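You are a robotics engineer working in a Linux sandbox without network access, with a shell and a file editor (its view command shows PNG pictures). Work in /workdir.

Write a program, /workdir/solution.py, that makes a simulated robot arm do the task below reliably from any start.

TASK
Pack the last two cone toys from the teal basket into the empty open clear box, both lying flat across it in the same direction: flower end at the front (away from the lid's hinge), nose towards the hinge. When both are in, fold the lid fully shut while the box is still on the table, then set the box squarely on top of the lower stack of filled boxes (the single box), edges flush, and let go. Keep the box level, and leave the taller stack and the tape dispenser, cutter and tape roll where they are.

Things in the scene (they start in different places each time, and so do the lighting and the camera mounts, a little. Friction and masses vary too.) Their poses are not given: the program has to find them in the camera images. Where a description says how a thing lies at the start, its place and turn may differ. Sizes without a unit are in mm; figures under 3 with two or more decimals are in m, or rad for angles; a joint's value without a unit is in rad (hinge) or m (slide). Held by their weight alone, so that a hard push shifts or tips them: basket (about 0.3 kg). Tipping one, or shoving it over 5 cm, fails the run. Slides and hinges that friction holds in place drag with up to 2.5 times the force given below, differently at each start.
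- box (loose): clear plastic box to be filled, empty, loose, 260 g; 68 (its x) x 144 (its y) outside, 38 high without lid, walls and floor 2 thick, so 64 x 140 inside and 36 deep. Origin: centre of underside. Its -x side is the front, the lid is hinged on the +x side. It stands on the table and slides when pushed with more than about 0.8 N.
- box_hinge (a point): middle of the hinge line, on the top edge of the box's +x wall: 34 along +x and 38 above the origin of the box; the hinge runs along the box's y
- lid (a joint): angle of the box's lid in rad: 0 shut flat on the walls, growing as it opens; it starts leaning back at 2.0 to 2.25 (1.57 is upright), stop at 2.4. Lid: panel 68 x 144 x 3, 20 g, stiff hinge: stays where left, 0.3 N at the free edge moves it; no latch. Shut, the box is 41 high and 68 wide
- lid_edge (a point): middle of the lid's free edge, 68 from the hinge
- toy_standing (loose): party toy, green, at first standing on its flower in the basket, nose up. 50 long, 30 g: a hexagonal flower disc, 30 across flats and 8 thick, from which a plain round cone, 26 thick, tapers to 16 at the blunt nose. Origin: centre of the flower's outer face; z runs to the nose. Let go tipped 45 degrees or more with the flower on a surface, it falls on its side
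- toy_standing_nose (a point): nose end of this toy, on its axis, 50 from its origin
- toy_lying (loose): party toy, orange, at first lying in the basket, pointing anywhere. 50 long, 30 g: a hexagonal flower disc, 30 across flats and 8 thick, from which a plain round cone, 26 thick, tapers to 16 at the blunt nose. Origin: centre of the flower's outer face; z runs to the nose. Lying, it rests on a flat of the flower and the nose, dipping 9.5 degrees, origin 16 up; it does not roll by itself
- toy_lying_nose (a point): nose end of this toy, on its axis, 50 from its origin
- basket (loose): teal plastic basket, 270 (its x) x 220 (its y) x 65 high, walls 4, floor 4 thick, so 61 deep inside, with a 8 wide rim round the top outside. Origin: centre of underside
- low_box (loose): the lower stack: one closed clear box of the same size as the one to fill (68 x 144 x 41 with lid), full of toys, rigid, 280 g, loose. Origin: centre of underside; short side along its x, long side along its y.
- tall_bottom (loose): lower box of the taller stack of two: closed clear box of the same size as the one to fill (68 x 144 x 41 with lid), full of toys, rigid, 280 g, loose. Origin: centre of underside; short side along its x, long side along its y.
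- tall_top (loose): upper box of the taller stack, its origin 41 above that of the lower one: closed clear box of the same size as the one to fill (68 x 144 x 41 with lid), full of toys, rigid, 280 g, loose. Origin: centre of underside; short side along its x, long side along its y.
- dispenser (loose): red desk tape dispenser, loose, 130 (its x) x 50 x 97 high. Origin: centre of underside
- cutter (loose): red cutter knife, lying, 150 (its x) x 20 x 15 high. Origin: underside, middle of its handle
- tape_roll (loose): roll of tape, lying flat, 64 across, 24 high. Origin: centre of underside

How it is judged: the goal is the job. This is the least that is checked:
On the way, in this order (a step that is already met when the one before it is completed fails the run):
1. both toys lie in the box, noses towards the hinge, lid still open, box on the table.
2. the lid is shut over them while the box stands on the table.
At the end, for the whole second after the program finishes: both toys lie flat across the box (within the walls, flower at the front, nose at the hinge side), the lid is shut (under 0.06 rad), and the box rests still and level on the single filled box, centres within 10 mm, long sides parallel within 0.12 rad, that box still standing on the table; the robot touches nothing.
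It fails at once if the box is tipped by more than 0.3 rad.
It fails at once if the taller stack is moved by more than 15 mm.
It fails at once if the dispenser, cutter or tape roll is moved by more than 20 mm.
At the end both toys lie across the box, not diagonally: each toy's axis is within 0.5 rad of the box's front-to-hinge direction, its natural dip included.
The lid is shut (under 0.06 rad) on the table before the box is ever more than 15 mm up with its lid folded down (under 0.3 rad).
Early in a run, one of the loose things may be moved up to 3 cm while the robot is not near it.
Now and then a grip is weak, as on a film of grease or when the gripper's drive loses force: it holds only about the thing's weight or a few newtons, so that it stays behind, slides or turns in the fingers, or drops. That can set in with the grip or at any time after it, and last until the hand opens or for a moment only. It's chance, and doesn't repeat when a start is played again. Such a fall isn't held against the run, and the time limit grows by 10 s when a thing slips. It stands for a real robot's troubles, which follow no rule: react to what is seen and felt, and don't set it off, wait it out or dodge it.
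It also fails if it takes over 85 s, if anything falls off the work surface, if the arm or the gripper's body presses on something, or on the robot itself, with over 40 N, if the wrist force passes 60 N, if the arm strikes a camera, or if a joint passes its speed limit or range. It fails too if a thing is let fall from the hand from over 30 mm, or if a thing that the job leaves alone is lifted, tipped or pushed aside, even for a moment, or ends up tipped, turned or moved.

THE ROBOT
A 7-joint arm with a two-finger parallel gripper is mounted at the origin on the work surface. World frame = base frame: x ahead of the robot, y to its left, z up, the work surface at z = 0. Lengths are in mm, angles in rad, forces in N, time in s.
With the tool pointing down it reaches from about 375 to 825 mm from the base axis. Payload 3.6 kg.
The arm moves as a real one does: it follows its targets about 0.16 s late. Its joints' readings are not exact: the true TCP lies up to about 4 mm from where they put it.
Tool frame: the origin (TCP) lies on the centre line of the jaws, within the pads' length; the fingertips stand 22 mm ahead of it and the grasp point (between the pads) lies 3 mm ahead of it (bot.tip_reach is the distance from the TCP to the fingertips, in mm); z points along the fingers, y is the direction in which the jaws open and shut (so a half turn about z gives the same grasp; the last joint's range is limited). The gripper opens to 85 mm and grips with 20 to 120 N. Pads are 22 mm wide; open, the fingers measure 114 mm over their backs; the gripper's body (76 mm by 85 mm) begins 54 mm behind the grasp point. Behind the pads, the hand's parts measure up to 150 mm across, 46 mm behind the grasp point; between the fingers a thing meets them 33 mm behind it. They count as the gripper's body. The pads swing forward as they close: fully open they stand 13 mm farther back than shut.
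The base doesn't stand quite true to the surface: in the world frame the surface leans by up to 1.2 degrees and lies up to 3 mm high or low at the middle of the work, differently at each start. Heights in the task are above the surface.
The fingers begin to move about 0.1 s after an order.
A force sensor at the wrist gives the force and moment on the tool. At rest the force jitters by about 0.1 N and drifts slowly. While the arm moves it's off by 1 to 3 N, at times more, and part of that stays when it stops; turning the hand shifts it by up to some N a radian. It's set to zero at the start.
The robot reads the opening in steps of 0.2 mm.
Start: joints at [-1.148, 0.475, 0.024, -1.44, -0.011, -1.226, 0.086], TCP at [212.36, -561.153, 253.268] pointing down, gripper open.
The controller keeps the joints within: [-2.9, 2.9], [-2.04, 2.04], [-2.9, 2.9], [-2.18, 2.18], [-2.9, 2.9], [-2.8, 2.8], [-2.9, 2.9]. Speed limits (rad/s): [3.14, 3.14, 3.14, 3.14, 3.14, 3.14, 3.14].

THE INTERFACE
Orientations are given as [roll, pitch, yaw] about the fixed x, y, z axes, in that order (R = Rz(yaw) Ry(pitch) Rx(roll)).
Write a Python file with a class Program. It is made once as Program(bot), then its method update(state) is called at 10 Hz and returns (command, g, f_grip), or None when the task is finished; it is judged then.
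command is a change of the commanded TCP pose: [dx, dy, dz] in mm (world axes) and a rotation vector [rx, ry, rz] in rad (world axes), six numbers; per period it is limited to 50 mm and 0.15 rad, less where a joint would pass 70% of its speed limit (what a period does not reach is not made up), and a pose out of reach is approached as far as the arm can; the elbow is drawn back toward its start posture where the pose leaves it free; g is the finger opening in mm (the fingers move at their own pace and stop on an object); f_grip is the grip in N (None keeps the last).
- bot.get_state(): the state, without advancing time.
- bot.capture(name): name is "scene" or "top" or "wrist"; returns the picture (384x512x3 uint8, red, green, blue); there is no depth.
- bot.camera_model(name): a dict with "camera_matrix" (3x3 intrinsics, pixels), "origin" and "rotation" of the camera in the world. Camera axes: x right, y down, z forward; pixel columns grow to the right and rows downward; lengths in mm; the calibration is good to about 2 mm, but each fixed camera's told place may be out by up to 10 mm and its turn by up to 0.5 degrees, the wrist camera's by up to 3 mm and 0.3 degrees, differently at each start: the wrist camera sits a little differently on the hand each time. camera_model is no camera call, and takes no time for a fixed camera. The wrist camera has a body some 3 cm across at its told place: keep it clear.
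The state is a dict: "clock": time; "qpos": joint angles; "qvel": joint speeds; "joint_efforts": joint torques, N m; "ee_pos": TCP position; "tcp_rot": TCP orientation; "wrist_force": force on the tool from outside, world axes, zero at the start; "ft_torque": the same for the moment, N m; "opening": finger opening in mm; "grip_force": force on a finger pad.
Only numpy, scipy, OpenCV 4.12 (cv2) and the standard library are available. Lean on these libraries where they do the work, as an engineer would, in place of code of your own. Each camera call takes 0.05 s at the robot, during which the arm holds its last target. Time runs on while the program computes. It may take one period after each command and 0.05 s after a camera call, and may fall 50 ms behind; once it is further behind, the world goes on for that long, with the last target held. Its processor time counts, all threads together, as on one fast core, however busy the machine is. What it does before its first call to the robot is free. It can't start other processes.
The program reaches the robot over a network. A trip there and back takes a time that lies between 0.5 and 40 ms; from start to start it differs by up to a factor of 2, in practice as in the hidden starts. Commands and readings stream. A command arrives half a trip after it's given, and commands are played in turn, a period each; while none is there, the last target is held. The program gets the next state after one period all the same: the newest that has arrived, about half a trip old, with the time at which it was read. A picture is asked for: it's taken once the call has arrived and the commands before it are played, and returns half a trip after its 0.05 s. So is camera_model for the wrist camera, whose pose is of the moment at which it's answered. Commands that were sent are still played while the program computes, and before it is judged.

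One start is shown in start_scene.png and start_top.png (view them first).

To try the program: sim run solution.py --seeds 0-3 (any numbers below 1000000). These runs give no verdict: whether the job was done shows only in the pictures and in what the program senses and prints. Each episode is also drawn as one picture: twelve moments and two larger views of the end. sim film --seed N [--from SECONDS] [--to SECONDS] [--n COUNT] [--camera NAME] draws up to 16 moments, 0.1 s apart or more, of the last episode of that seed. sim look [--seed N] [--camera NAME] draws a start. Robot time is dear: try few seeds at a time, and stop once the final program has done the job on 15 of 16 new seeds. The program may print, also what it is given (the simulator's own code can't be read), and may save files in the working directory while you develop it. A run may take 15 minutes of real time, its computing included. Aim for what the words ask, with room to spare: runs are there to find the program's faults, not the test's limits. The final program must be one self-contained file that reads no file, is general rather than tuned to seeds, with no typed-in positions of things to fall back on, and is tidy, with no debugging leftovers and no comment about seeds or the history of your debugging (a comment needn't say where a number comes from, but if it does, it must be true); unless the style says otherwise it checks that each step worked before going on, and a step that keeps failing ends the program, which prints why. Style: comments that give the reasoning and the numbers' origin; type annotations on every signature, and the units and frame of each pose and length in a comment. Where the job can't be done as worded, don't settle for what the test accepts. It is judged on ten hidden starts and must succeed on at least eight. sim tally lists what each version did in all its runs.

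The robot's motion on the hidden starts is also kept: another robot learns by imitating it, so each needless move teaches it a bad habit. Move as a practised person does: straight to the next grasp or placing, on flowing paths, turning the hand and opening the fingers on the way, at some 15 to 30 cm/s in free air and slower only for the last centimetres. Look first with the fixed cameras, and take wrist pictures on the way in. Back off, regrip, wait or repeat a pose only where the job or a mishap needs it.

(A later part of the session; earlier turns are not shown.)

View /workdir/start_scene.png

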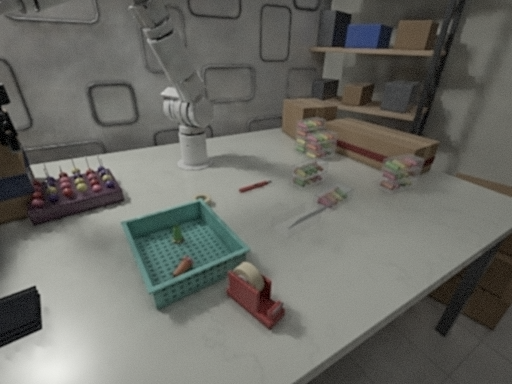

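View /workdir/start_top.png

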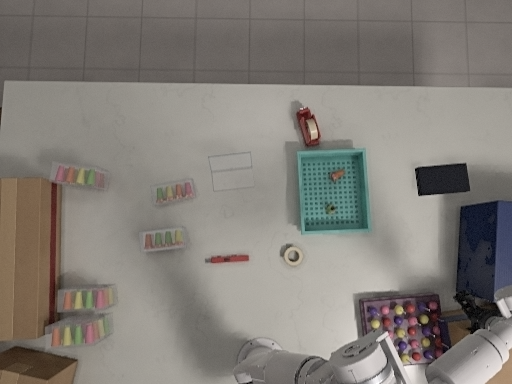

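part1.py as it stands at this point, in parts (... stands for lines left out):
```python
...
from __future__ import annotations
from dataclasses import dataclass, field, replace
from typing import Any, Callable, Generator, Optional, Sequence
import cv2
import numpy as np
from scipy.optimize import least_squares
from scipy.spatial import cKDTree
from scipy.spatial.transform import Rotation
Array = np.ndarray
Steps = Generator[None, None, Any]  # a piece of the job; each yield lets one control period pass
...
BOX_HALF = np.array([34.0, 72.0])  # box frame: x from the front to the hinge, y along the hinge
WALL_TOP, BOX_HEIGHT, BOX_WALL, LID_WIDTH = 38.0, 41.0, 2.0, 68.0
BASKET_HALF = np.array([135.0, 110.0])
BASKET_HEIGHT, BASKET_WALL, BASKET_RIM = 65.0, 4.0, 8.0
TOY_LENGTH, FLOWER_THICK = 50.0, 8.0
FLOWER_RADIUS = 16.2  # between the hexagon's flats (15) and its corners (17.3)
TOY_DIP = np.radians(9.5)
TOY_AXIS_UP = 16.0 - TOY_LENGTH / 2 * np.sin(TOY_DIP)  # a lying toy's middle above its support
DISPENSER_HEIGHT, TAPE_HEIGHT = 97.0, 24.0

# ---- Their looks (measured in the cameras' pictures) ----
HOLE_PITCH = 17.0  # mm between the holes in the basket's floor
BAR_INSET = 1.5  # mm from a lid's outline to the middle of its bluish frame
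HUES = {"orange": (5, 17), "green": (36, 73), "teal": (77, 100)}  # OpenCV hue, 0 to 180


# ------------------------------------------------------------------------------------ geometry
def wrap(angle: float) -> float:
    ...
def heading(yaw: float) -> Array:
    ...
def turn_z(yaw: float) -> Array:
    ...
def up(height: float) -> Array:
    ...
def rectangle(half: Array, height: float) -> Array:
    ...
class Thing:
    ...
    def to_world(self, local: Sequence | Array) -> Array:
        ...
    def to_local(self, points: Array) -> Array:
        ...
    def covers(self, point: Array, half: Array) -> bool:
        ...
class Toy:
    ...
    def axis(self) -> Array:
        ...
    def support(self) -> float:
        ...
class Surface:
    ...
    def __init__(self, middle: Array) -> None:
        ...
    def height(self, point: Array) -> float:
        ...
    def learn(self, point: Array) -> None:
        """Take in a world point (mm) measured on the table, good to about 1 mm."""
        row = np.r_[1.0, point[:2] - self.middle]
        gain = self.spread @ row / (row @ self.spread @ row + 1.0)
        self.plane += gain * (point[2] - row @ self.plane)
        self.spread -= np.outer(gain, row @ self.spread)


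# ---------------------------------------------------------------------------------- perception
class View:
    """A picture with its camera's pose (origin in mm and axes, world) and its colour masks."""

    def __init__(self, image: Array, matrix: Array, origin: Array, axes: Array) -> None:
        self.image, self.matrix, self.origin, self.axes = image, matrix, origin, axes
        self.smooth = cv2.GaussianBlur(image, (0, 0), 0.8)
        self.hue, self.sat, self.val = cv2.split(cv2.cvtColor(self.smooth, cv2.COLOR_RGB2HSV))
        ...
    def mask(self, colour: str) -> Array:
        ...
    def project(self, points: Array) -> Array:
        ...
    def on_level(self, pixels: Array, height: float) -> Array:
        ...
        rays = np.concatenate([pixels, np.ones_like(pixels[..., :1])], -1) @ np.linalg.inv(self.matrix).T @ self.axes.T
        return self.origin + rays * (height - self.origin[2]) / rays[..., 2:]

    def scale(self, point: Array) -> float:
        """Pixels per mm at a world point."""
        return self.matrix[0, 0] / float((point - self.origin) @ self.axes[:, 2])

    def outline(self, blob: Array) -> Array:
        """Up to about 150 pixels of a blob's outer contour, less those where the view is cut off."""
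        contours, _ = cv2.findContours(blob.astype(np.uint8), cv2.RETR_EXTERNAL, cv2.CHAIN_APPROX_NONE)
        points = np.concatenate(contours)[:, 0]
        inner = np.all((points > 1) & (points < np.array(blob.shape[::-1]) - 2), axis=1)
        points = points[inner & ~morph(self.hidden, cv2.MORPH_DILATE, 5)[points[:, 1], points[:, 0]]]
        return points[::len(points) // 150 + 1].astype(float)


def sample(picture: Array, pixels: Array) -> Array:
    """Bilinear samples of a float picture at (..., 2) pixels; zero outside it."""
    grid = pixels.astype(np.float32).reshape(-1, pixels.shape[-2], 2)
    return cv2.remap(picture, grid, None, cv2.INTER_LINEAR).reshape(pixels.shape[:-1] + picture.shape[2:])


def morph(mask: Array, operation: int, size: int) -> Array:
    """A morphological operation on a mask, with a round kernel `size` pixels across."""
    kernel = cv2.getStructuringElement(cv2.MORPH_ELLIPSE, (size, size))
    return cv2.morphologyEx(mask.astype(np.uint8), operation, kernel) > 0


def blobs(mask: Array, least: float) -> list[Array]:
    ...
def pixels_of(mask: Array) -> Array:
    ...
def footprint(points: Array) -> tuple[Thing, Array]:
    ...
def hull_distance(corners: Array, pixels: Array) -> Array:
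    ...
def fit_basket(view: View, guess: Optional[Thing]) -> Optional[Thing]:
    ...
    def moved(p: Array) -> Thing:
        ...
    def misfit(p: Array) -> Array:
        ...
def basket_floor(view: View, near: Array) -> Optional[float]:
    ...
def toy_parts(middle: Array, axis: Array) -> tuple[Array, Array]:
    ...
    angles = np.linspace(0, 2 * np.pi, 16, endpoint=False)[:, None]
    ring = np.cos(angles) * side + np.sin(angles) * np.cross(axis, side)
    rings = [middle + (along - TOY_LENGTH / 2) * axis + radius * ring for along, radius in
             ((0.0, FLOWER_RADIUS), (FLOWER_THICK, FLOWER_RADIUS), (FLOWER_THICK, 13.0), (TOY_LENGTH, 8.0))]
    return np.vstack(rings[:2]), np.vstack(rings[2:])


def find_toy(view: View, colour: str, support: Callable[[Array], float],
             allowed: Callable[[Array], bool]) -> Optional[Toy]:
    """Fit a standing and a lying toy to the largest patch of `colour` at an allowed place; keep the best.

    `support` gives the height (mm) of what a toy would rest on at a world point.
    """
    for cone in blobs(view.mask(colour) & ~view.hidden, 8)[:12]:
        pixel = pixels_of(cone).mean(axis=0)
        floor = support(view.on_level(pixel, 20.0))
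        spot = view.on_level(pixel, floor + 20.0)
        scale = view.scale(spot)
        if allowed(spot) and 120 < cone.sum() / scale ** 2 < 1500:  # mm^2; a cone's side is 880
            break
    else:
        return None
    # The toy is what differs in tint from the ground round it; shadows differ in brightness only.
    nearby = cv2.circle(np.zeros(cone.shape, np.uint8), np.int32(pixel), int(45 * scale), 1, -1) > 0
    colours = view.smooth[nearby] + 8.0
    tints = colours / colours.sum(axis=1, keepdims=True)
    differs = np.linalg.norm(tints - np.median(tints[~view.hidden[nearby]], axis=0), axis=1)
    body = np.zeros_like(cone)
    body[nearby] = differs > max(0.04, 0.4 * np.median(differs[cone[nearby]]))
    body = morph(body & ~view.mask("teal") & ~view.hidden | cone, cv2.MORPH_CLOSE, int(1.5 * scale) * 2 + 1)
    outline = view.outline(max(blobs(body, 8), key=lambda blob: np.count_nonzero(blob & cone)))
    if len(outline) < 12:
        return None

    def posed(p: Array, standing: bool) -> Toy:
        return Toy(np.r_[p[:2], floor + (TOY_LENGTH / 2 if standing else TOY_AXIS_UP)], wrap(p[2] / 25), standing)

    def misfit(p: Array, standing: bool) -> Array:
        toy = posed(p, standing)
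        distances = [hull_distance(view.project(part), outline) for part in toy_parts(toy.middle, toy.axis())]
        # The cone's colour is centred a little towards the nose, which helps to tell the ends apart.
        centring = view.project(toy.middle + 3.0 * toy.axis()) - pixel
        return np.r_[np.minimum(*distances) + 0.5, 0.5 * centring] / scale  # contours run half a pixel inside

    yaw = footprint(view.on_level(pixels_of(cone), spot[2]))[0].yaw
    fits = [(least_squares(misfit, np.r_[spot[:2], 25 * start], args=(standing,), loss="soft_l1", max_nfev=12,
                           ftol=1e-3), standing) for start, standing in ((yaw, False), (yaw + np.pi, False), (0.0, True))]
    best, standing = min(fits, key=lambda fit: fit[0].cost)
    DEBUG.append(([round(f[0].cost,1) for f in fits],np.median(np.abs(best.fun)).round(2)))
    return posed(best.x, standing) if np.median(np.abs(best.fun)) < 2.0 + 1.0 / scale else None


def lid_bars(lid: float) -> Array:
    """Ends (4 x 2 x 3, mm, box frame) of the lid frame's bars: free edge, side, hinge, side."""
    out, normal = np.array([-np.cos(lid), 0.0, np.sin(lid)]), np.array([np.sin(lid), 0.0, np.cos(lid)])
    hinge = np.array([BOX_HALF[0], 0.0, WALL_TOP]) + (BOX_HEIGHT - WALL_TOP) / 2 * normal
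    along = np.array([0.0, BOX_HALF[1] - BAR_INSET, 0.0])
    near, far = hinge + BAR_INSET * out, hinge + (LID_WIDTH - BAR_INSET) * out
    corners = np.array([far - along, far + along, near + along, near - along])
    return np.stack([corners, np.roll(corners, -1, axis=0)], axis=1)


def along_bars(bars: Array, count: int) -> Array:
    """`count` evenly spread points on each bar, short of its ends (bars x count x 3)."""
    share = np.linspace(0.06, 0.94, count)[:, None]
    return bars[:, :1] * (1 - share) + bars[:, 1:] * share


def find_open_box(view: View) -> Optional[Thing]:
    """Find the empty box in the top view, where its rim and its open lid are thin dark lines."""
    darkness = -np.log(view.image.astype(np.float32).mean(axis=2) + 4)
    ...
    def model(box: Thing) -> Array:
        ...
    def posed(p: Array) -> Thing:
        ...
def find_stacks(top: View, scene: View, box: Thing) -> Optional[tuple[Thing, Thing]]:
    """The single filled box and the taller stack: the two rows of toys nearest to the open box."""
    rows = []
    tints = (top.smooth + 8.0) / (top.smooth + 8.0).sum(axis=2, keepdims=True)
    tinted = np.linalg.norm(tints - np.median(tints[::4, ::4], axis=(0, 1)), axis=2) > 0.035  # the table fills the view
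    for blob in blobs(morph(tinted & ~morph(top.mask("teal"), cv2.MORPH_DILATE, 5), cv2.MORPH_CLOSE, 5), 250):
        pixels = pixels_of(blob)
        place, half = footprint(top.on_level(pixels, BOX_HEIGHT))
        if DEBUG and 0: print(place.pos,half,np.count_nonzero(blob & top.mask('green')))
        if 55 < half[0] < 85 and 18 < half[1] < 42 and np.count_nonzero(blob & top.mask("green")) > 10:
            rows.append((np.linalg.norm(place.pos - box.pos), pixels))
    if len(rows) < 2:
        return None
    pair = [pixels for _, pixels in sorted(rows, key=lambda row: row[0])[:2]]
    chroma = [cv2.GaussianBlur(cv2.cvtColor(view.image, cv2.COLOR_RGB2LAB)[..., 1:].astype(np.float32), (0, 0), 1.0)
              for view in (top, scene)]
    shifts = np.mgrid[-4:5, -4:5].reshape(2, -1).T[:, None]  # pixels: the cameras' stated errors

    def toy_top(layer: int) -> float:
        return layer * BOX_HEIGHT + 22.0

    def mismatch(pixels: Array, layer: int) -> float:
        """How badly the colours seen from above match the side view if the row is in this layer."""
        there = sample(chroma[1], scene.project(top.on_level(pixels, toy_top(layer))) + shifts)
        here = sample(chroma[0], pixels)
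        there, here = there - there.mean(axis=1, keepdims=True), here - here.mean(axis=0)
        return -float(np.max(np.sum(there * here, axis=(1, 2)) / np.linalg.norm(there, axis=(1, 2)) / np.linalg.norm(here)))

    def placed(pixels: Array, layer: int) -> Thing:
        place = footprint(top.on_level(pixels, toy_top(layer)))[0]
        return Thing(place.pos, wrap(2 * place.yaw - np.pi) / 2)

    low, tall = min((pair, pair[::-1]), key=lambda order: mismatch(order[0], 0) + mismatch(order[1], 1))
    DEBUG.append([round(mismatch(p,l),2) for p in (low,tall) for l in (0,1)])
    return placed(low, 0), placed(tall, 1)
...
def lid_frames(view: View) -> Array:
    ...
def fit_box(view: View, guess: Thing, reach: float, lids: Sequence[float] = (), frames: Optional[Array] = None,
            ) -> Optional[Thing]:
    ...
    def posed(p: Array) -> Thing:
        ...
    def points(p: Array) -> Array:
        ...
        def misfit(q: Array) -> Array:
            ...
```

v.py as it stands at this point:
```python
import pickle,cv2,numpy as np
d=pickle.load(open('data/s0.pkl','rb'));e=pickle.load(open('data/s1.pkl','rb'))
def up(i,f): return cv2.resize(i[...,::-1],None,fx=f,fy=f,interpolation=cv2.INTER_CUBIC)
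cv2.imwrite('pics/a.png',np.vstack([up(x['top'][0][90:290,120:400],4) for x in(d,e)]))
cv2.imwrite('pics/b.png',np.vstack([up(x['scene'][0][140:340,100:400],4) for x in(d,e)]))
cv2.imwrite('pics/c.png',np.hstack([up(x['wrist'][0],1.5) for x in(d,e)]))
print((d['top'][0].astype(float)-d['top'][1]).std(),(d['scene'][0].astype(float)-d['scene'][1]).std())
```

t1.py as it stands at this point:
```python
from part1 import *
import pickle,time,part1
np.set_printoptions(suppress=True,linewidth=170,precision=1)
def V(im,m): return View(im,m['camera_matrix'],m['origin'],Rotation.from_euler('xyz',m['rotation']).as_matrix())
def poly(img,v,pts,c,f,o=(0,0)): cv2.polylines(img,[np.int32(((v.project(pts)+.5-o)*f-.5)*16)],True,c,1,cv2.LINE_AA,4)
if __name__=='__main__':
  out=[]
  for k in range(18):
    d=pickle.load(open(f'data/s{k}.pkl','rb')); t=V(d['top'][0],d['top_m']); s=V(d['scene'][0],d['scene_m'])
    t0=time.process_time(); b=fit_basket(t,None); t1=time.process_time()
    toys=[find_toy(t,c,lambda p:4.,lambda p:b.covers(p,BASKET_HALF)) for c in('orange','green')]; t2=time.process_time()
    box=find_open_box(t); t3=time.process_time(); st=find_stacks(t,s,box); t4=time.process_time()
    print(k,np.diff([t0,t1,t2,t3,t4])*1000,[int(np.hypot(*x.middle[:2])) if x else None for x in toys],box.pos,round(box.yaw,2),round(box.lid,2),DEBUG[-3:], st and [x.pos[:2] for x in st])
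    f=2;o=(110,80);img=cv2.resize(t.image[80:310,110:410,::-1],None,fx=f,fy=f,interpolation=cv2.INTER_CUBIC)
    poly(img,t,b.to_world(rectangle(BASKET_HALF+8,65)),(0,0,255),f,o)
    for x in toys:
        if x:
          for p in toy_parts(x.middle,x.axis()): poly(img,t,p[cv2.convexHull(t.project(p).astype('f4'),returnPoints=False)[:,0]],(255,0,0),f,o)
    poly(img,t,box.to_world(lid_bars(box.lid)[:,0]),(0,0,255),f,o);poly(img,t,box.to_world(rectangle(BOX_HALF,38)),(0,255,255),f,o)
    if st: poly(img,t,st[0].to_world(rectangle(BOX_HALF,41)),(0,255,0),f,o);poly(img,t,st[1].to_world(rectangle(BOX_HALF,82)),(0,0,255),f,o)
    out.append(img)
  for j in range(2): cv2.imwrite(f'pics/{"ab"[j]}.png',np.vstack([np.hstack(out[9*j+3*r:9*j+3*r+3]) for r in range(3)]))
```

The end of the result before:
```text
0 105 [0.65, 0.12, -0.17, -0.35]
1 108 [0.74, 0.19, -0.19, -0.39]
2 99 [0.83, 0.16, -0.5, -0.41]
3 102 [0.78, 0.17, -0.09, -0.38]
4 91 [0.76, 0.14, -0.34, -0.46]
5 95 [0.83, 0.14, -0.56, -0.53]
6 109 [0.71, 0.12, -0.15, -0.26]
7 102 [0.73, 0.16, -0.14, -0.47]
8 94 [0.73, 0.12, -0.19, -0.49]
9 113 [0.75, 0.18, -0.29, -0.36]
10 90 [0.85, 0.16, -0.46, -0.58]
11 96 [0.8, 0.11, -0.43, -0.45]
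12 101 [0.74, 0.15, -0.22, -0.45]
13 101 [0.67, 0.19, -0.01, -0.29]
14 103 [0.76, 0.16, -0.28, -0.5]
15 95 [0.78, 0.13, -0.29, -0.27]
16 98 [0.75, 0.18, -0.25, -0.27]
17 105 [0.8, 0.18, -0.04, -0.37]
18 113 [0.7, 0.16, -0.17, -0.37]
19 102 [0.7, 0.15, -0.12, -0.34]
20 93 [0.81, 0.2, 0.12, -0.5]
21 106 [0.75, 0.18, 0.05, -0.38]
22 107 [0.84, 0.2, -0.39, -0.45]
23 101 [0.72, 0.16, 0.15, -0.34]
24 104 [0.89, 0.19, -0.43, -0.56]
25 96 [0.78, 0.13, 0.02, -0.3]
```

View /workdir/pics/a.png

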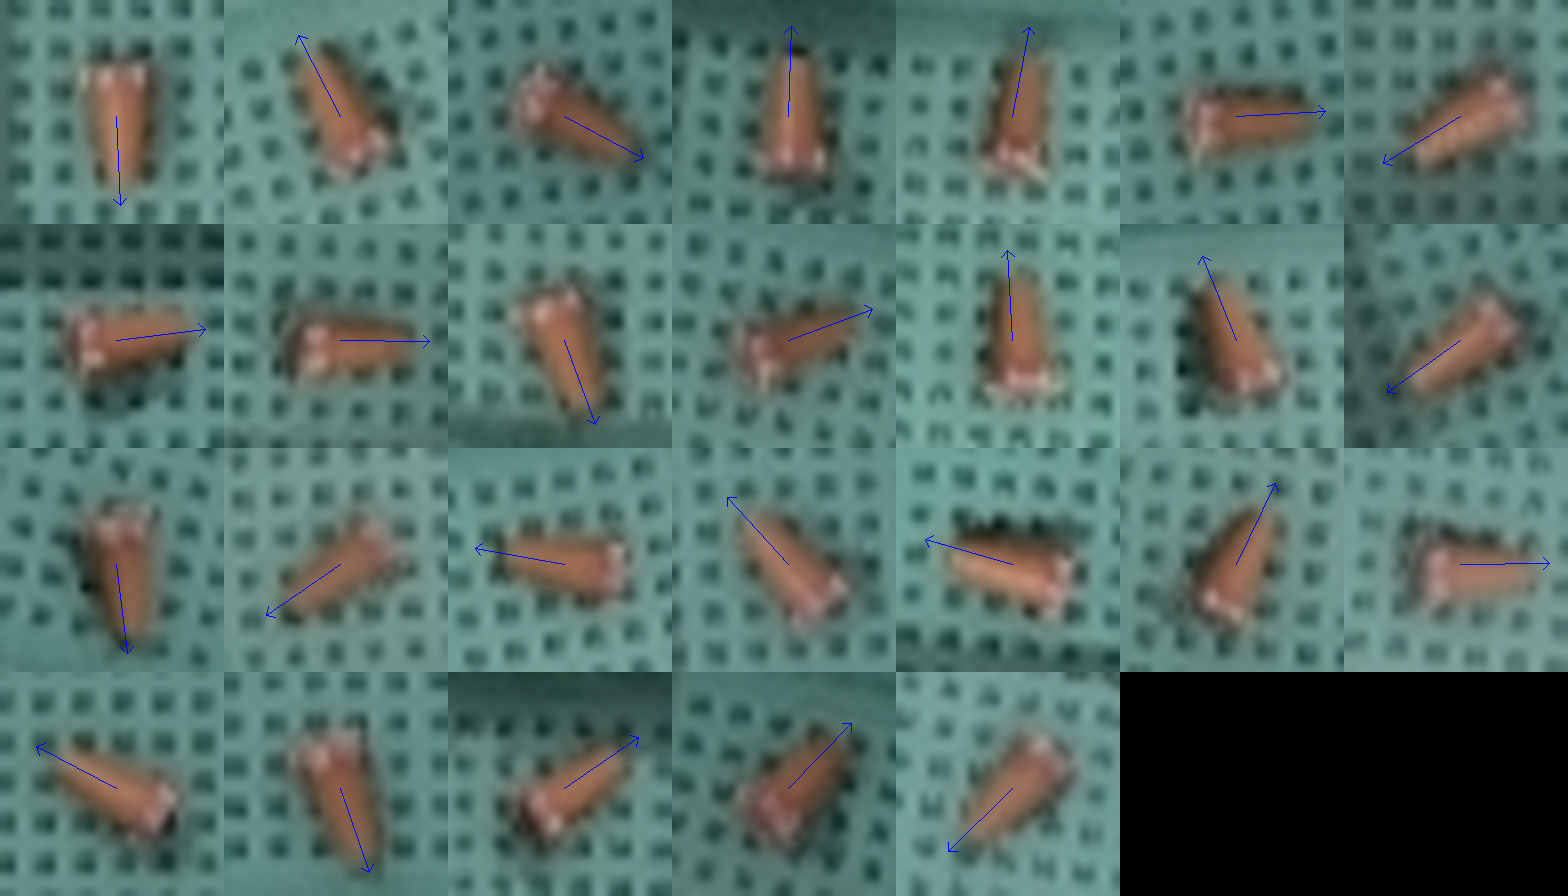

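```bash
cd /workdir; python3 - <<'E'
s=open('part1.py').read()
a=s.index('def find_toy('); b=s.index('def lid_bars(')
s=s[:a]+'''def find_toy(view: View, colour: str, support: Callable[[Array], float],
             allowed: Callable[[Array], bool]) -> Optional[Toy]:
    """The toy that makes the largest patch of `colour` at an allowed place.

    `support` gives the height (mm) of what a toy would rest on at a world point.
    """
    _, labels, stats, centres = cv2.connectedComponentsWithStats((view.mask(colour) & ~view.hidden).astype(np.uint8))
    areas = stats[:, cv2.CC_STAT_AREA]
    for label in [i for i in np.argsort(-areas) if i and areas[i] >= 8]:
        pixel = centres[label]
        floor = support(view.on_level(pixel, 20.0))
        spot = view.on_level(pixel, floor + 20.0)
        scale = view.scale(spot)
        if 120 < areas[label] / scale ** 2 < 1800 and allowed(spot):  # mm^2; a cone's side is 880
            break
    else:
        return None

    # The toy is what differs in tint from the ground round it; shadows differ in brightness only.
    cone = labels == label
    nearby = cv2.circle(np.zeros(cone.shape, np.uint8), np.int32(pixel), int(45 * scale), 1, -1) > 0
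    tints = tint(view.smooth[nearby])
    differs = np.linalg.norm(tints - np.median(tints[~view.hidden[nearby]], axis=0), axis=1)
    body = np.zeros_like(cone)
    body[nearby] = differs > max(0.04, 0.4 * np.median(differs[cone[nearby]]))
    body = morph(body & ~view.mask("teal") & ~view.hidden | cone, cv2.MORPH_CLOSE, int(1.5 * scale) * 2 + 1)
    body = max(blobs(body, 8), key=lambda blob: np.count_nonzero(blob & cone))

    # Rough pose: the patch's long axis. Either cone is more green than blue, the pink flower less.
    points = view.on_level(pixels_of(body), floor + TOY_AXIS_UP)
    spreads, axes = np.linalg.eigh(np.cov(points[:, :2].T))
    along = (points - points.mean(axis=0))[:, :2] @ axes[:, 1]
    nose = axes[:, 1] * np.sign(along @ (tint(view.smooth[body]) @ [0, 1, -1]))
    yaw = float(np.arctan2(nose[1], nose[0]))
    if scale < 0.6:  # too few pixels for a silhouette
        return Toy(points.mean(axis=0), yaw, spreads[1] < 2.2 * spreads[0])

    outline = view.outline(body)
    if len(outline) < 20:
        return None

    def posed(p: Array, standing: bool) -> Toy:
        return Toy(np.r_[p[:2], floor + (TOY_LENGTH / 2 if standing else TOY_AXIS_UP)], wrap(p[2] / 25), standing)

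    def misfit(p: Array, standing: bool) -> Array:
        toy = posed(p, standing)
        distances = [hull_distance(view.project(part), outline) for part in toy_parts(toy.middle, toy.axis())]
        # The cone's colour is centred a little towards the nose; this also holds a half hidden toy in place.
        centring = view.project(toy.middle + 3.0 * toy.axis()) - pixel
        return np.r_[np.minimum(*distances) + 0.5, 0.5 * centring] / scale  # contours run half a pixel inside

    fits = [(least_squares(misfit, np.r_[spot[:2], 25 * start], args=(standing,), loss="soft_l1", max_nfev=12,
                           ftol=1e-3), standing) for start, standing in ((yaw, False), (yaw + np.pi, False), (0.0, True))]
    best, standing = min(fits, key=lambda fit: fit[0].cost)
    DEBUG.append(([round(float(f[0].cost),1) for f in fits],float(np.median(np.abs(best.fun)).round(2))))
    return posed(best.x, standing) if np.median(np.abs(best.fun)) < 2.0 else None


'''+s[b:]
s=s.replace('''def morph(''','''def tint(colours: Array) -> Array:
    """Red, green and blue as shares of their sum; the offset quietens noise in dark pixels."""
    return (colours + 8.0) / (colours + 8.0).sum(axis=-1, keepdims=True)


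def morph(''')
s=s.replace('''    tints = (top.smooth + 8.0) / (top.smooth + 8.0).sum(axis=2, keepdims=True)
    tinted = np.linalg.norm(tints - np.median(tints[::4, ::4], axis=(0, 1)), axis=2) > 0.035  # the table fills the view
''','''    tints = tint(top.smooth.astype(np.float32))
    tints -= np.median(tints[::4, ::4], axis=(0, 1))  # the table fills most of the view
    tinted, greenish = np.linalg.norm(tints, axis=2) > 0.035, tints[..., 1] - tints[..., 0] > 0.025
''')
s=s.replace("        if DEBUG and 0: print(place.pos,half,np.count_nonzero(blob & top.mask('green')))\n","        if 0:print(place.pos,half,np.count_nonzero(blob & greenish))\n").replace('blob & top.mask("green")) > 10','blob & greenish) > 10')
s=s.replace('''# ---------------------------------------------------------------------------------- perception
''','''def hand_parts(opening: float) -> list[Array]:
    """Corners (mm, tool frame) of convex parts that enclose the hand; sizes from its description."""
    def slab(half_x: float, y_from: float, y_to: float, z: float) -> list[list[float]]:
        return [[x, y, z] for x in (-half_x, half_x) for y in (y_from, y_to)]

    tip, pad = TIP_REACH - tip_setback(opening), opening / 2
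    finger = [np.array(slab(11, pad, pad + 8, tip) + slab(11, pad, pad + 15, tip - 37)),
              np.array(slab(14, pad, pad + 15, tip - 30) + slab(19, pad + 5, pad + 32, -43) + slab(19, 5, 60, -75))]
    body = np.array(slab(38, -42.5, 42.5, -51) + slab(38, -42.5, 42.5, -130))
    return finger + [part * [1, -1, 1] for part in finger] + [body]


def tip_setback(opening: float) -> float:
    """How far (mm) the pads stand back from where they are when shut: on an arc, 13 when fully open."""
    return 13.0 * (max(opening - 10.0, 0.0) / 75.0) ** 2


# ---------------------------------------------------------------------------------- perception
''')
s=s.replace('''# ---- Their looks''','''TIP_REACH = 22.0

# ---- Their looks''')
s=s.replace('''    def outline(self''','''    def hide(self, corners: Array, margin: int) -> None:
        """Mark as hidden what a convex thing with these world corners covers, and `margin` pixels round it."""
        hull = cv2.convexHull(np.int32(np.clip(self.project(corners), -4000, 4000)))
        covered = cv2.fillConvexPoly(self.hidden.astype(np.uint8), hull, 1)
        self.hidden = cv2.polylines(covered, [hull], True, 1, 2 * margin + 1) > 0

    def outline(self''')
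open('part1.py','w').write(s)
E
OMP_NUM_THREADS=1 python3 t1.py | cut -c1-260
cat > t3.py <<'E'
from t1 import *
np.set_printoptions(precision=2)
log,pics=pickle.load(open('data/p1.pkl','rb'))
out=[]
for i,p in enumerate(pics):
    if p['n']!='wrist':continue
    v=V(p['im'],p['m']); s=p['s'][3]; R=Rotation.from_euler('xyz',s['tcp_rot'])
    for part in hand_parts(s['opening'])[:4]: v.hide(s['ee_pos']+R.apply(part),4)
    v.hidden[355:]=True
    img=v.image[...,::-1].copy(); img[v.hidden]=img[v.hidden]//2+np.uint8([0,0,60]);txt=[]
    t0=time.process_time()
    if v.origin[1]<-50 and v.origin[1]>-400:
        fl=basket_floor(v,np.array([420,-220,4.])); b=fit_basket(v,Thing(np.array([436,-240,0.]),0.05)); txt+=[fl,b.pos,round(b.yaw,3)]
        poly(img,v,b.to_world(rectangle(BASKET_HALF+8,65)),(0,0,255),1)
        for c in('orange','green'):
            x=find_toy(v,c,lambda p:4.,lambda p:b.covers(p,BASKET_HALF))
            if x:
                txt+=[c,x.middle[:2],round(x.yaw,2),DEBUG[-1]]
                for q in toy_parts(x.middle,x.axis()): poly(img,v,q[cv2.convexHull(v.project(q).astype('f4'),returnPoints=False)[:,0]],(255,0,0),1)
    elif v.origin[1]>-50:
        for g,l in((Thing(np.array([515,100,0.]),0.05,2.12),(2.0,2.12,2.24)),(Thing(np.array([640,270,0.]),0.05,0),())):
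            x=fit_box(v,g,36,l)
            if x: txt+=[x.pos,round(x.yaw,3),round(x.lid,3),DEBUG[-1]]; poly(img,v,x.to_world(lid_bars(x.lid)[:,0]),(0,0,255),1)
    print(i,p['tag'],int(1000*(time.process_time()-t0)),p['m']['origin']-p['m0']['origin'],*txt)
    if txt: out.append(cv2.putText(img,str(i),(5,20),0,.7,(0,0,255),2))
out=out[:20]; out+=[out[0]*0]*(20-len(out))
cv2.imwrite('pics/a.png',np.vstack([np.hstack(out[4*r:4*r+4]) for r in range(5)]))
E
OMP_NUM_THREADS=1 python3 t3.py
```

View /workdir/pics/a.png

```text
0 [ 10.8  15.5 329.  168.8] [514, 430] [504.9 114.1   0. ] 0.09 2.17 [[-0.9, -0.93, -0.32, -0.76]] [array([653.2, 257.9]), array([484.5, 341.8])]
1 [ 11.1  13.1 320.4  46. ] [528, 430] [484.8  41.2   0. ] 0.14 2.14 [[-0.9, -0.93, -0.32, -0.76], [-0.9, -0.2, -0.62, -0.82]] [array([504.7, 231.7]), array([640.3, 296.4])]
2 [ 10.1  12.4 311.5  46.3] [592, 492] [652.2  19.2   0. ] -0.02 2.24 [[-0.9, -0.93, -0.32, -0.76], [-0.9, -0.2, -0.62, -0.82], [-0.93, -0.64, -0.47, -0.85]] [array([559.7, 233.4]), array([448.6, 289.8])]
3 [  7.8  12.4 305.1  47. ] [637, 528] [640.3 -38.4   0. ] 0.03 2.16 [[-0.9, -0.2, -0.62, -0.82], [-0.93, -0.64, -0.47, -0.85], [-0.92, -0.54, -0.08, -0.88]] [array([400.6, 298.5]), array([651. , 264.7])]
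4 [ 11.5  13.3 304.1  46.5] [661, 531] [568.1  -2.9   0. ] 0.44 2.11 [[-0.93, -0.64, -0.47, -0.85], [-0.92, -0.54, -0.08, -0.88], [-0.92, -0.64, -0.46, -0.85]] [array([601.8, 285.8]), array([406.4, 316.9])]
5 [  9.2  12.2 308.3  45.6] [486, 582] [553.1  85.4   0. ] 0.14 2.16 [[-0.92, -0.54, -0.08, -0.88], [-0.92, -0.64, -0.46, -0.85], [-0.92, -0.67, -0.17, -0.81]] [array([498.3, 277.1]), array([613.7, 321.2])]
6 [ 12.6  12.8 306.8  20.6] [453, 572] [602.9   4.6   0. ] -0.22 2.12 [[-0.92, -0.54, -0.08, -0.88], [-0.92, -0.64, -0.46, -0.85], [-0.92, -0.67, -0.17, -0.81]] None
7 [ 12.9  12.8 325.4  45.9] [620, 514] [516.1  43.2   0. ] 0.22 2.19 [[-0.92, -0.64, -0.46, -0.85], [-0.92, -0.67, -0.17, -0.81], [-0.97, -0.7, -0.47, -0.91]] [array([645.3, 177.7]), array([413.6, 301.9])]
8 [  9.3  12.7 305.5  58.3] [568, 658] [510.3  57.2   0. ] -0.3 2.2 [[-0.92, -0.67, -0.17, -0.81], [-0.97, -0.7, -0.47, -0.91], [-0.93, -0.57, -0.62, -0.74]] [array([626. , 301.8]), array([214.4, 572.4])]
9 [ 11.3  13.  317.6  47.4] [604, 719] [500.3 -33.2   0. ] -0.07 2.24 [[-0.97, -0.7, -0.47, -0.91], [-0.93, -0.57, -0.62, -0.74], [-0.91, -0.76, -0.33, -0.79]] [array([572.4, 369.7]), array([460.8, 320.1])]
10 [ 11.3  12.7 310.1  43.6] [647, 513] [540.   84.3   0. ] 0.23 2.24 [[-0.93, -0.57, -0.62, -0.74], [-0.91, -0.76, -0.33, -0.79], [-0.9, -0.65, -0.53, -0.83]] [array([610.4, 370.8]), array([437.8, 342.7])]
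11 [  9.6  11.  217.1  35.9] [606, 677] [448.5  57.3   0. ] 0.24 2.21 [[-0.91, -0.76, -0.33, -0.79], [-0.9, -0.65, -0.53, -0.83], [-0.93, -0.37, -0.71, -0.85]] [array([522. , 353.1]), array([408.2, 306.2])]
12 [  9.5  12.4 316.4  47.9] [645, 527] [619.2  32.8   0. ] -0.0 2.2 [[-0.9, -0.65, -0.53, -0.83], [-0.93, -0.37, -0.71, -0.85], [-0.92, -0.26, -0.86, -0.89]] [array([578. , 248.6]), array([424.9, 270.7])]
13 [ 10.7  12.4 311.4  19.6] [691, 618] [570.2 144.2   0. ] -0.05 2.08 [[-0.9, -0.65, -0.53, -0.83], [-0.93, -0.37, -0.71, -0.85], [-0.92, -0.26, -0.86, -0.89]] None
14 [  9.1  12.  316.   50.1] [495, 612] [617.8 116.4   0. ] 0.3 2.21 [[-0.93, -0.37, -0.71, -0.85], [-0.92, -0.26, -0.86, -0.89], [-0.89, -0.54, -0.44, -0.88]] [array([521.5, 369.9]), array([639.4, 343.2])]
15 [ 17.3  12.2 304.   43.9] [546, 677] [646.  64.   0.] -0.21 2.12 [[-0.92, -0.26, -0.86, -0.89], [-0.89, -0.54, -0.44, -0.88], [-0.92, -0.39, -0.5, -0.86]] [array([581.6, 403.4]), array([445.4, 326.3])]
16 [ 10.   12.6 302.3  46. ] [629, 520] [521.3  18.3   0. ] 0.14 2.09 [[-0.89, -0.54, -0.44, -0.88], [-0.92, -0.39, -0.5, -0.86], [-0.94, -0.4, -0.72, -0.89]] [array([656.5, 251.3]), array([454. , 289.8])]
17 [ 10.8  12.1 308.7  48.2] [590, 666] [542.3 -55.8   0. ] -0.3 2.19 [[-0.92, -0.39, -0.5, -0.86], [-0.94, -0.4, -0.72, -0.89], [-0.95, -0.45, -0.59, -0.79]] [array([623.1, 308.2]), array([196.3, 597.3])]
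2 mv 0 [10.72 12.4  -2.44]
3 mv 0 [12.16 19.06 -3.88]
4 mv 116 [ 9.46 17.71 -3.45] 14.776560014870881 [ 424.82 -217.89    0.  ] 0.049 orange [ 461.1  -204.97] -3.05 ([16.9, 199.6, 467.2], 0.48) green [ 367.01 -209.7 ] 0.0 ([303.7, 130.8, 39.0], 0.54)
5 mv 120 [ 2.63  5.68 -1.77] 14.157089334344619 [ 422.2  -229.28    0.  ] 0.022 orange [ 458.79 -217.31] -3.07 ([15.9, 196.0, 469.5], 0.42) green [ 365.13 -219.87] 0.0 ([298.7, 125.2, 43.5], 0.67)
6 b170 123 [ 0.28 -0.06  0.22] 16.122549507688973 [ 419.92 -233.33    0.  ] 0.01 orange [ 457.43 -221.64] -3.08 ([16.2, 200.5, 490.1], 0.42) green [ 363.64 -223.05] 0.0 ([308.0, 125.7, 50.9], 0.69)
7 b100 99 [ 0.02  0.02 -0.06] 13.529870351376758 [ 435.97 -233.8     0.  ] 0.005 orange [ 455.92 -221.9 ] -3.09 ([75.7, 303.6, 431.8], 0.54) green [ 363.12 -223.15] 0.0 ([25.7, 254.9, 18.4], 0.45)
8 g100 122 [ 0.03 -0.02 -0.16] 13.328551946277912 [ 422.25 -240.15    0.  ] 0.013 orange [ 461.71 -216.21] -3.09 ([19.7, 361.1, 521.3], 0.43) green [ 366.31 -217.88] 0.0 ([202.6, 94.4, 32.3], 0.67)
9 gt 63 [-0.31 -0.03  0.2 ] 12.349570307415291 [ 424.19 -227.08    0.  ] 0.015 green [ 367.06 -218.55] 0.0 ([181.9, 86.2, 31.6], 0.8)
11 mv 113 [0.92 3.15 1.11] 12.157607591251406 [ 424.47 -223.18    0.  ] 0.043 orange [ 461.94 -213.15] -3.11 ([67.7, 11.9, 85.3], 0.24) green [ 368.01 -215.99] 0.0 ([202.3, 78.3, 35.8], 0.8)
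12 mv 123 [1.92 5.3  1.97] 12.883211308017593 [ 425.63 -220.06    0.  ] 0.062 orange [ 463.2  -209.53] -3.06 ([72.5, 17.0, 216.0], 0.51) green [ 369.18 -214.87] 0.0 ([359.9, 107.0, 66.4], 0.82)
13 mv 110 [2.88 6.29 1.85] 11.985410406183064 [ 428.44 -225.45    0.  ] 0.052 orange [ 464.3 -210. ] -3.04 ([16.7, 162.8, 456.3], 0.39) green [ 363.97 -224.3 ] -2.26 ([42.8, 374.2, 49.4], 0.57)
14 mv 76 [3.2  7.   1.55]
15 mv 91 [2.66 6.59 1.19]
16 mv 89 [0.99 3.07 1.17] [506.9  127.57   8.56] 0.106 2.147 (array([6, 6, 0, 6]), array([0.06, 0.06, 0.01, 0.05], dtype=float32), np.float64(0.2))
17 x200 84 [-0.01  0.07  0.  ] [507.25 124.18   6.93] 0.092 2.141 (array([6, 6, 0, 6]), array([0.06, 0.06, 0.01, 0.06], dtype=float32), np.float64(0.16))
18 x110 59 [-0.3  -0.09 -0.3 ] [508.12 124.25   8.53] 0.091 2.131 (array([6, 6, 2, 6]), array([0.08, 0.06, 0.02, 0.08], dtype=float32), np.float64(0.22))
21 xt 50 [-0.03  0.19  0.  ] [507.79 123.9    8.52] 0.096 2.141 (array([6, 5, 0, 6]), array([0.05, 0.04, 0.01, 0.06], dtype=float32), np.float64(0.44))
22 x90 61 [0.38 0.19 0.33] [511.2  123.79   5.74] 0.09 2.176 (array([5, 6, 4, 1]), array([0.08, 0.08, 0.02, 0.06], dtype=float32), np.float64(0.07))
23 mv 61 [10.62  7.74  1.25] [519.07 129.39   6.51] 0.088 2.166 (array([4, 6, 2, 4]), array([0.07, 0.07, 0.02, 0.05], dtype=float32), np.float64(0.21))
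24 mv 58 [14.35 10.17  1.7 ] [523.59 130.78   5.21] 0.088 2.123 (array([6, 6, 0, 4]), array([0.05, 0.06, 0.01, 0.03], dtype=float32), np.float64(0.04)) [656.89 263.52  16.62] -0.009 0.0 (array([4, 0, 5, 6]), array([0.03, 0.  , 0.04, 0.06], dtype=float32), np.float64(0.07))
25 mv 62 [7.38 5.35 0.79] [652.33 257.32   9.08] -0.0 0.0 (array([6, 6, 6, 6]), array([0.05, 0.06, 0.05, 0.04], dtype=float32), np.float64(0.21))
26 l170 57 [ 0.   -0.03 -0.02] [514.46 115.15  -0.35] 0.173 2.06 (array([2, 4, 3, 0]), array([0.08, 0.07, 0.08, 0.  ], dtype=float32), np.float64(0.95)) [646.59 252.97   8.37] 0.001 0.0 (array([6, 6, 6, 6]), array([0.05, 0.06, 0.05, 0.04], dtype=float32), np.float64(0.17))
27 l110 61 [-0.06 -0.17 -0.2 ] [646.9  252.98   9.17] 0.001 0.0 (array([6, 6, 6, 6]), array([0.05, 0.06, 0.07, 0.04], dtype=float32), np.float64(0.17))
28 l0 59 [ 0.09 -0.1   0.03] [643.14 254.97   7.59] -0.0 0.0 (array([6, 6, 6, 6]), array([0.04, 0.05, 0.06, 0.06], dtype=float32), np.float64(0.21))
/workdir/part1.py:493: RuntimeWarning: Mean of empty slice.
  DEBUG.append((agreed.sum(1),peaks.round(2).max(1),np.abs(fit.fun[:-5]).mean().round(2)))
numpy/_core/_methods.py:144: RuntimeWarning: invalid value encountered in scalar divide
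  ret = ret.dtype.type(ret / rcount)
```

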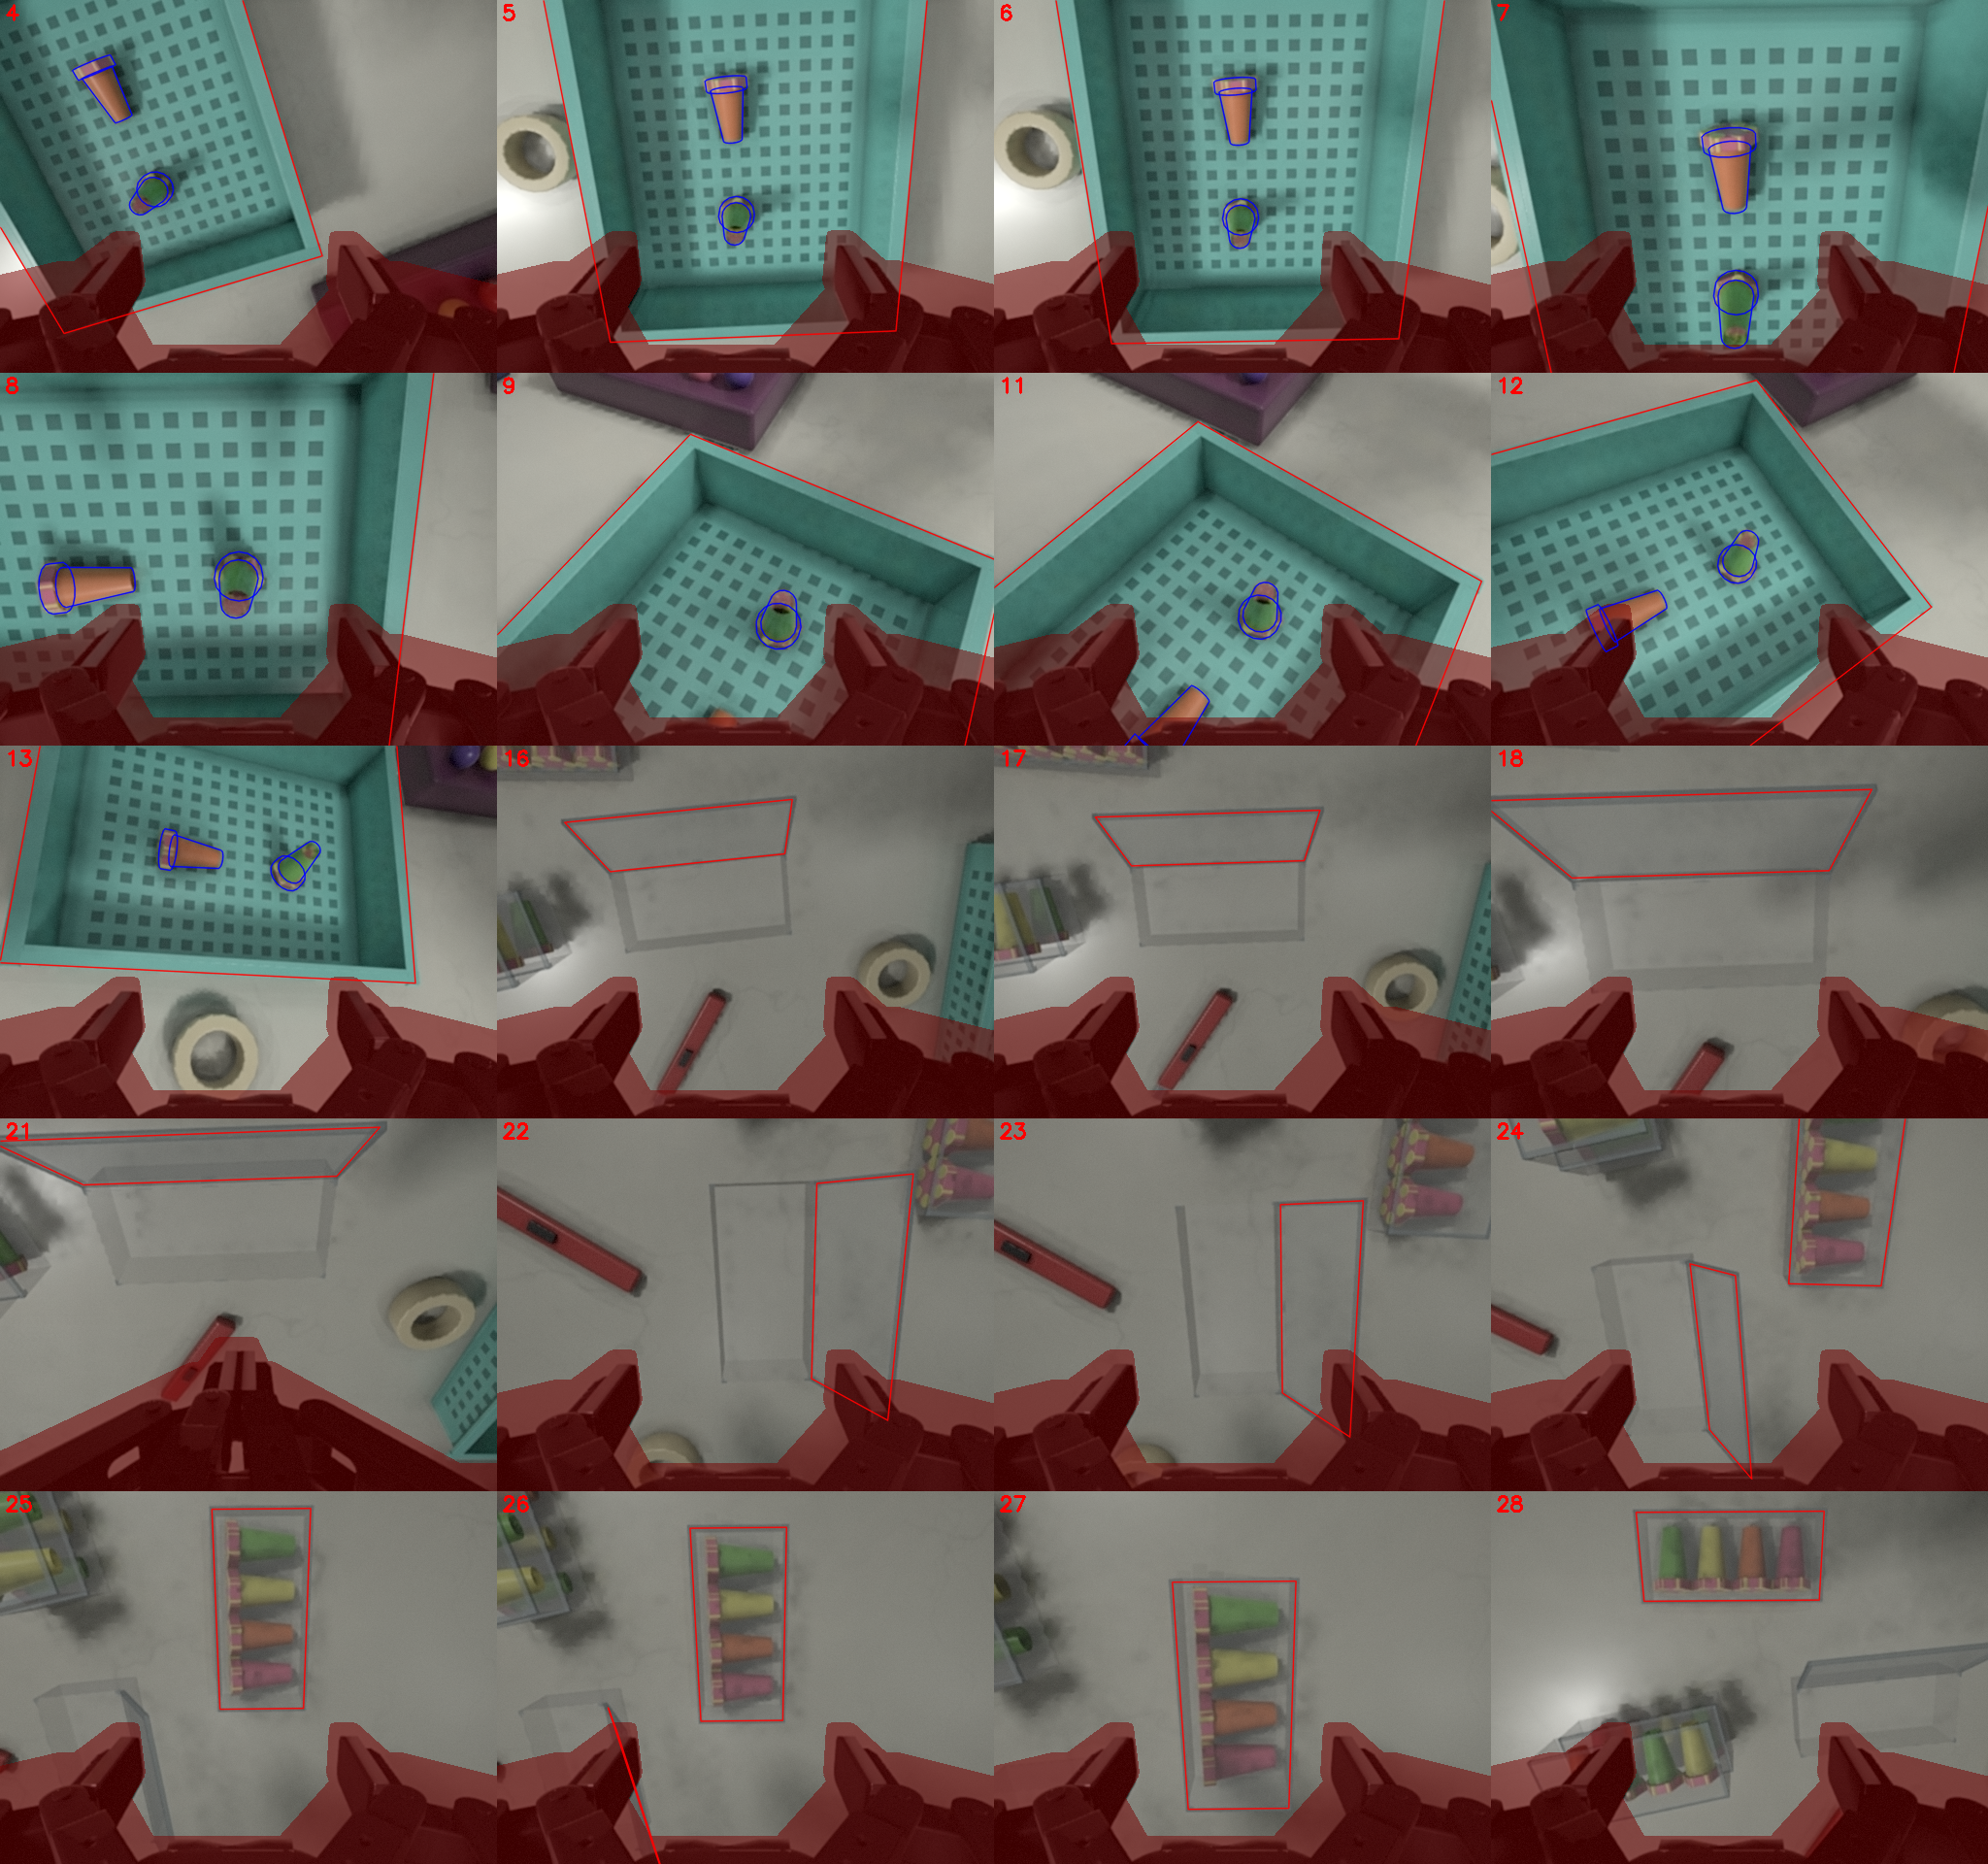

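```bash
cd /workdir; cat pb.py > probe2.py; cat >> probe2.py <<'E'
class Program(Base):
    name='p2'
    def touch(self,tag):
        f0=self.s['wrist_force'][2]
        for i in range(50):
            yield self.p-[0,0,0.6],self.R
            f=self.s['wrist_force'][2]-f0
            if f>1: print(tag,round(self.s['clock'],2),self.p.round(1),self.s['ee_pos'].round(1),round(f,1),self.s['opening'])
            if f>12: break
        for i in range(4):
            yield self.p,self.R
            print(' h',self.p.round(1),self.s['ee_pos'].round(1),round(self.s['wrist_force'][2]-f0,1))
    def run(self):
        self.g=0
        yield from self.go([420,-170,220],R_(0),wait=4); self.snap(tag='b')
        yield from self.go([420,-170,110],R_(0),wait=4); self.snap(tag='b')
        yield from self.go([420,-170,42],R_(0),wait=4); self.snap(tag='b')
        yield from self.touch('basket')
        yield from self.go([420,-170,140],R_(0))
        yield from self.go([510,124,220],R_(0.09),wait=4); self.snap(tag='x')
        yield from self.go([510,124,110],R_(0.09),wait=4); self.snap(tag='x')
        yield from self.go([510,124,44],R_(0.09),wait=4); self.snap(tag='x')
        yield from self.touch('box')
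        yield from self.go([510,124,140],R_(0.09))
        yield from self.go([650,255,220],R_(1.57),wait=4); self.snap(tag='l')
        yield from self.go([650,255,130],R_(1.57),wait=4); self.snap(tag='l')
        yield from self.go([650,255,84],R_(1.57),wait=4); self.snap(tag='l')
        yield from self.touch('low')
E
sim run probe2.py --seeds 0; sed 's/if 0:print(place/if 1:print(place/' part1.py > tmp1.py; python3 - <<'E'
from t1 import *
import tmp1
for k in (6,8,13,17):
    print(k);d=pickle.load(open(f'data/s{k}.pkl','rb')); t=V(d['top'][0],d['top_m']); s=V(d['scene'][0],d['scene_m']); tmp1.find_stacks(t,s,Thing(np.array([550,0,0.]),0))
E
```

```text
seed 0: ran (28.03 s)
  peaks (forces smoothed over 0.04 s; joint_speed as a share of its limit): {'wrist_N': 24.18, 'joint_speed': 0.2}
  printed:
    basket 8.1 [ 420.  -170.    27.6] [ 415.7 -171.5   29.2] 4.7 0.0
    basket 8.2 [ 420. -170.   27.] [ 415.7 -171.5   29.1] 13.5 0.0
     h [ 420. -170.   27.] [ 415.7 -171.6   29. ] 20.9
     h [ 420. -170.   27.] [ 415.7 -171.5   29. ] 23.1
     h [ 420. -170.   27.] [ 415.7 -171.5   29. ] 23.7
     h [ 420. -170.   27.] [ 415.7 -171.6   29. ] 22.8
    box 16.81 [510. 124.  29.] [505.8 122.5  30.7] 5.9 0.0
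    box 16.91 [510.  124.   28.4] [505.8 122.5  30.7] 10.3 0.0
    box 17.01 [510.  124.   27.8] [505.8 122.5  30.7] 15.6 0.0
     h [510.  124.   27.8] [505.8 122.5  30.6] 21.5
     h [510.  124.   27.8] [505.8 122.5  30.6] 22.9
     h [510.  124.   27.8] [505.8 122.5  30.6] 23.2
     h [510.  124.   27.8] [505.8 122.5  30.6] 23.3
    low 25.92 [650.  255.   70.8] [645.7 253.5  72.4] 2.4 0.0
    low 26.02 [650.  255.   70.2] [645.7 253.5  72.3] 5.5 0.0
    low 26.12 [650.  255.   69.6] [645.7 253.5  72.3] 8.5 0.0
    low 26.22 [650. 255.  69.] [645.7 253.5  72.2] 11.3 0.0
    low 26.32 [650.  255.   68.4] [645.7 253.5  72.2] 14.7 0.0
     h [650.  255.   68.4] [645.7 253.5  72.1] 17.6
     h [650.  255.   68.4] [645.7 253.5  72.1] 18.5
     h [650.  255.   68.4] [646.  253.5  72.1] 17.8
     h [650.  255.   68.4] [646.  253.5  72.1] 17.9
seed 0 drawn, picture: /workdir/pics/film_20_0.png
1 run
6
[293.6 676.5   0. ] [356.3 170.9] 426
[ 121.1 -522.8    0. ] [170.4 109.8] 0
[ 371.6 -763.8    0. ] [185.3  98.4] 3386
[1021.6  744.6    0. ] [78.1 48.3] 0
[ 790.1 -193.3    0. ] [66.9 34.9] 0
[  -0.4 -812.3    0. ] [41.2 37.7] 0
[494.7 335.6   0. ] [58.5 22.5] 39
[319.7 155.3   0. ] [65.3 13.2] 0
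8
[1090.9  -13.6    0. ] [903.3 162.2] 0
[298.  696.2   0. ] [361.7 151.4] 126
[ 363.6 -771.1    0. ] [191.7 111.6] 5261
[ 123.3 -522.3    0. ] [180.5 109.6] 0
[ 628.1 -624.6    0. ] [82.6 42.8] 876
[ 97.9 601.7   0. ] [95.4 33.7] 232
[210.4 581.8   0. ] [81.5 30.3] 155
[ 753.1 -210.2    0. ] [70.1 32.2] 0
[  -2.7 -824.6    0. ] [47.2 45.1] 0
[623.6 297.8   0. ] [57.3 22.3] 54
[356.7  74.9   0. ] [65.9 13.9] 0
13
[362.5 709.4   0. ] [301.8 181.2] 356
[ 131.2 -509.3    0. ] [173.6 109.2] 0
[ 397.2 -747.1    0. ] [168.6  93.6] 4759
[  5.1 743.9   0. ] [134.5  56.6] 0
[ 883.5 -310.2    0. ] [70.7 35.8] 0
[  -3.9 -764.8    0. ] [61.9 52.2] 0
[564.6 372.5   0. ] [56.7 22.4] 34
[377.6 119.3   0. ] [64.3 12.7] 0
17
[354.9 739.8   0. ] [288.1 157.4] 107
[ 115.3 -504.5    0. ] [170.9 106.9] 0
[ 375.2 -724.1    0. ] [167.1  85.9] 3521
[-23.5 744.2   0. ] [129.4  65.9] 0
[ 78.3 634.9   0. ] [77.3 31. ] 145
[ 792.4 -177.7    0. ] [70.  32.9] 0
[192.1 607.4   0. ] [72.4 28. ] 113
[620.6 303.8   0. ] [58.3 21.8] 43
[  -3.  -763.7    0. ] [50.6 35. ] 0
[335.4 115.9   0. ] [65.2 11.6] 0
```

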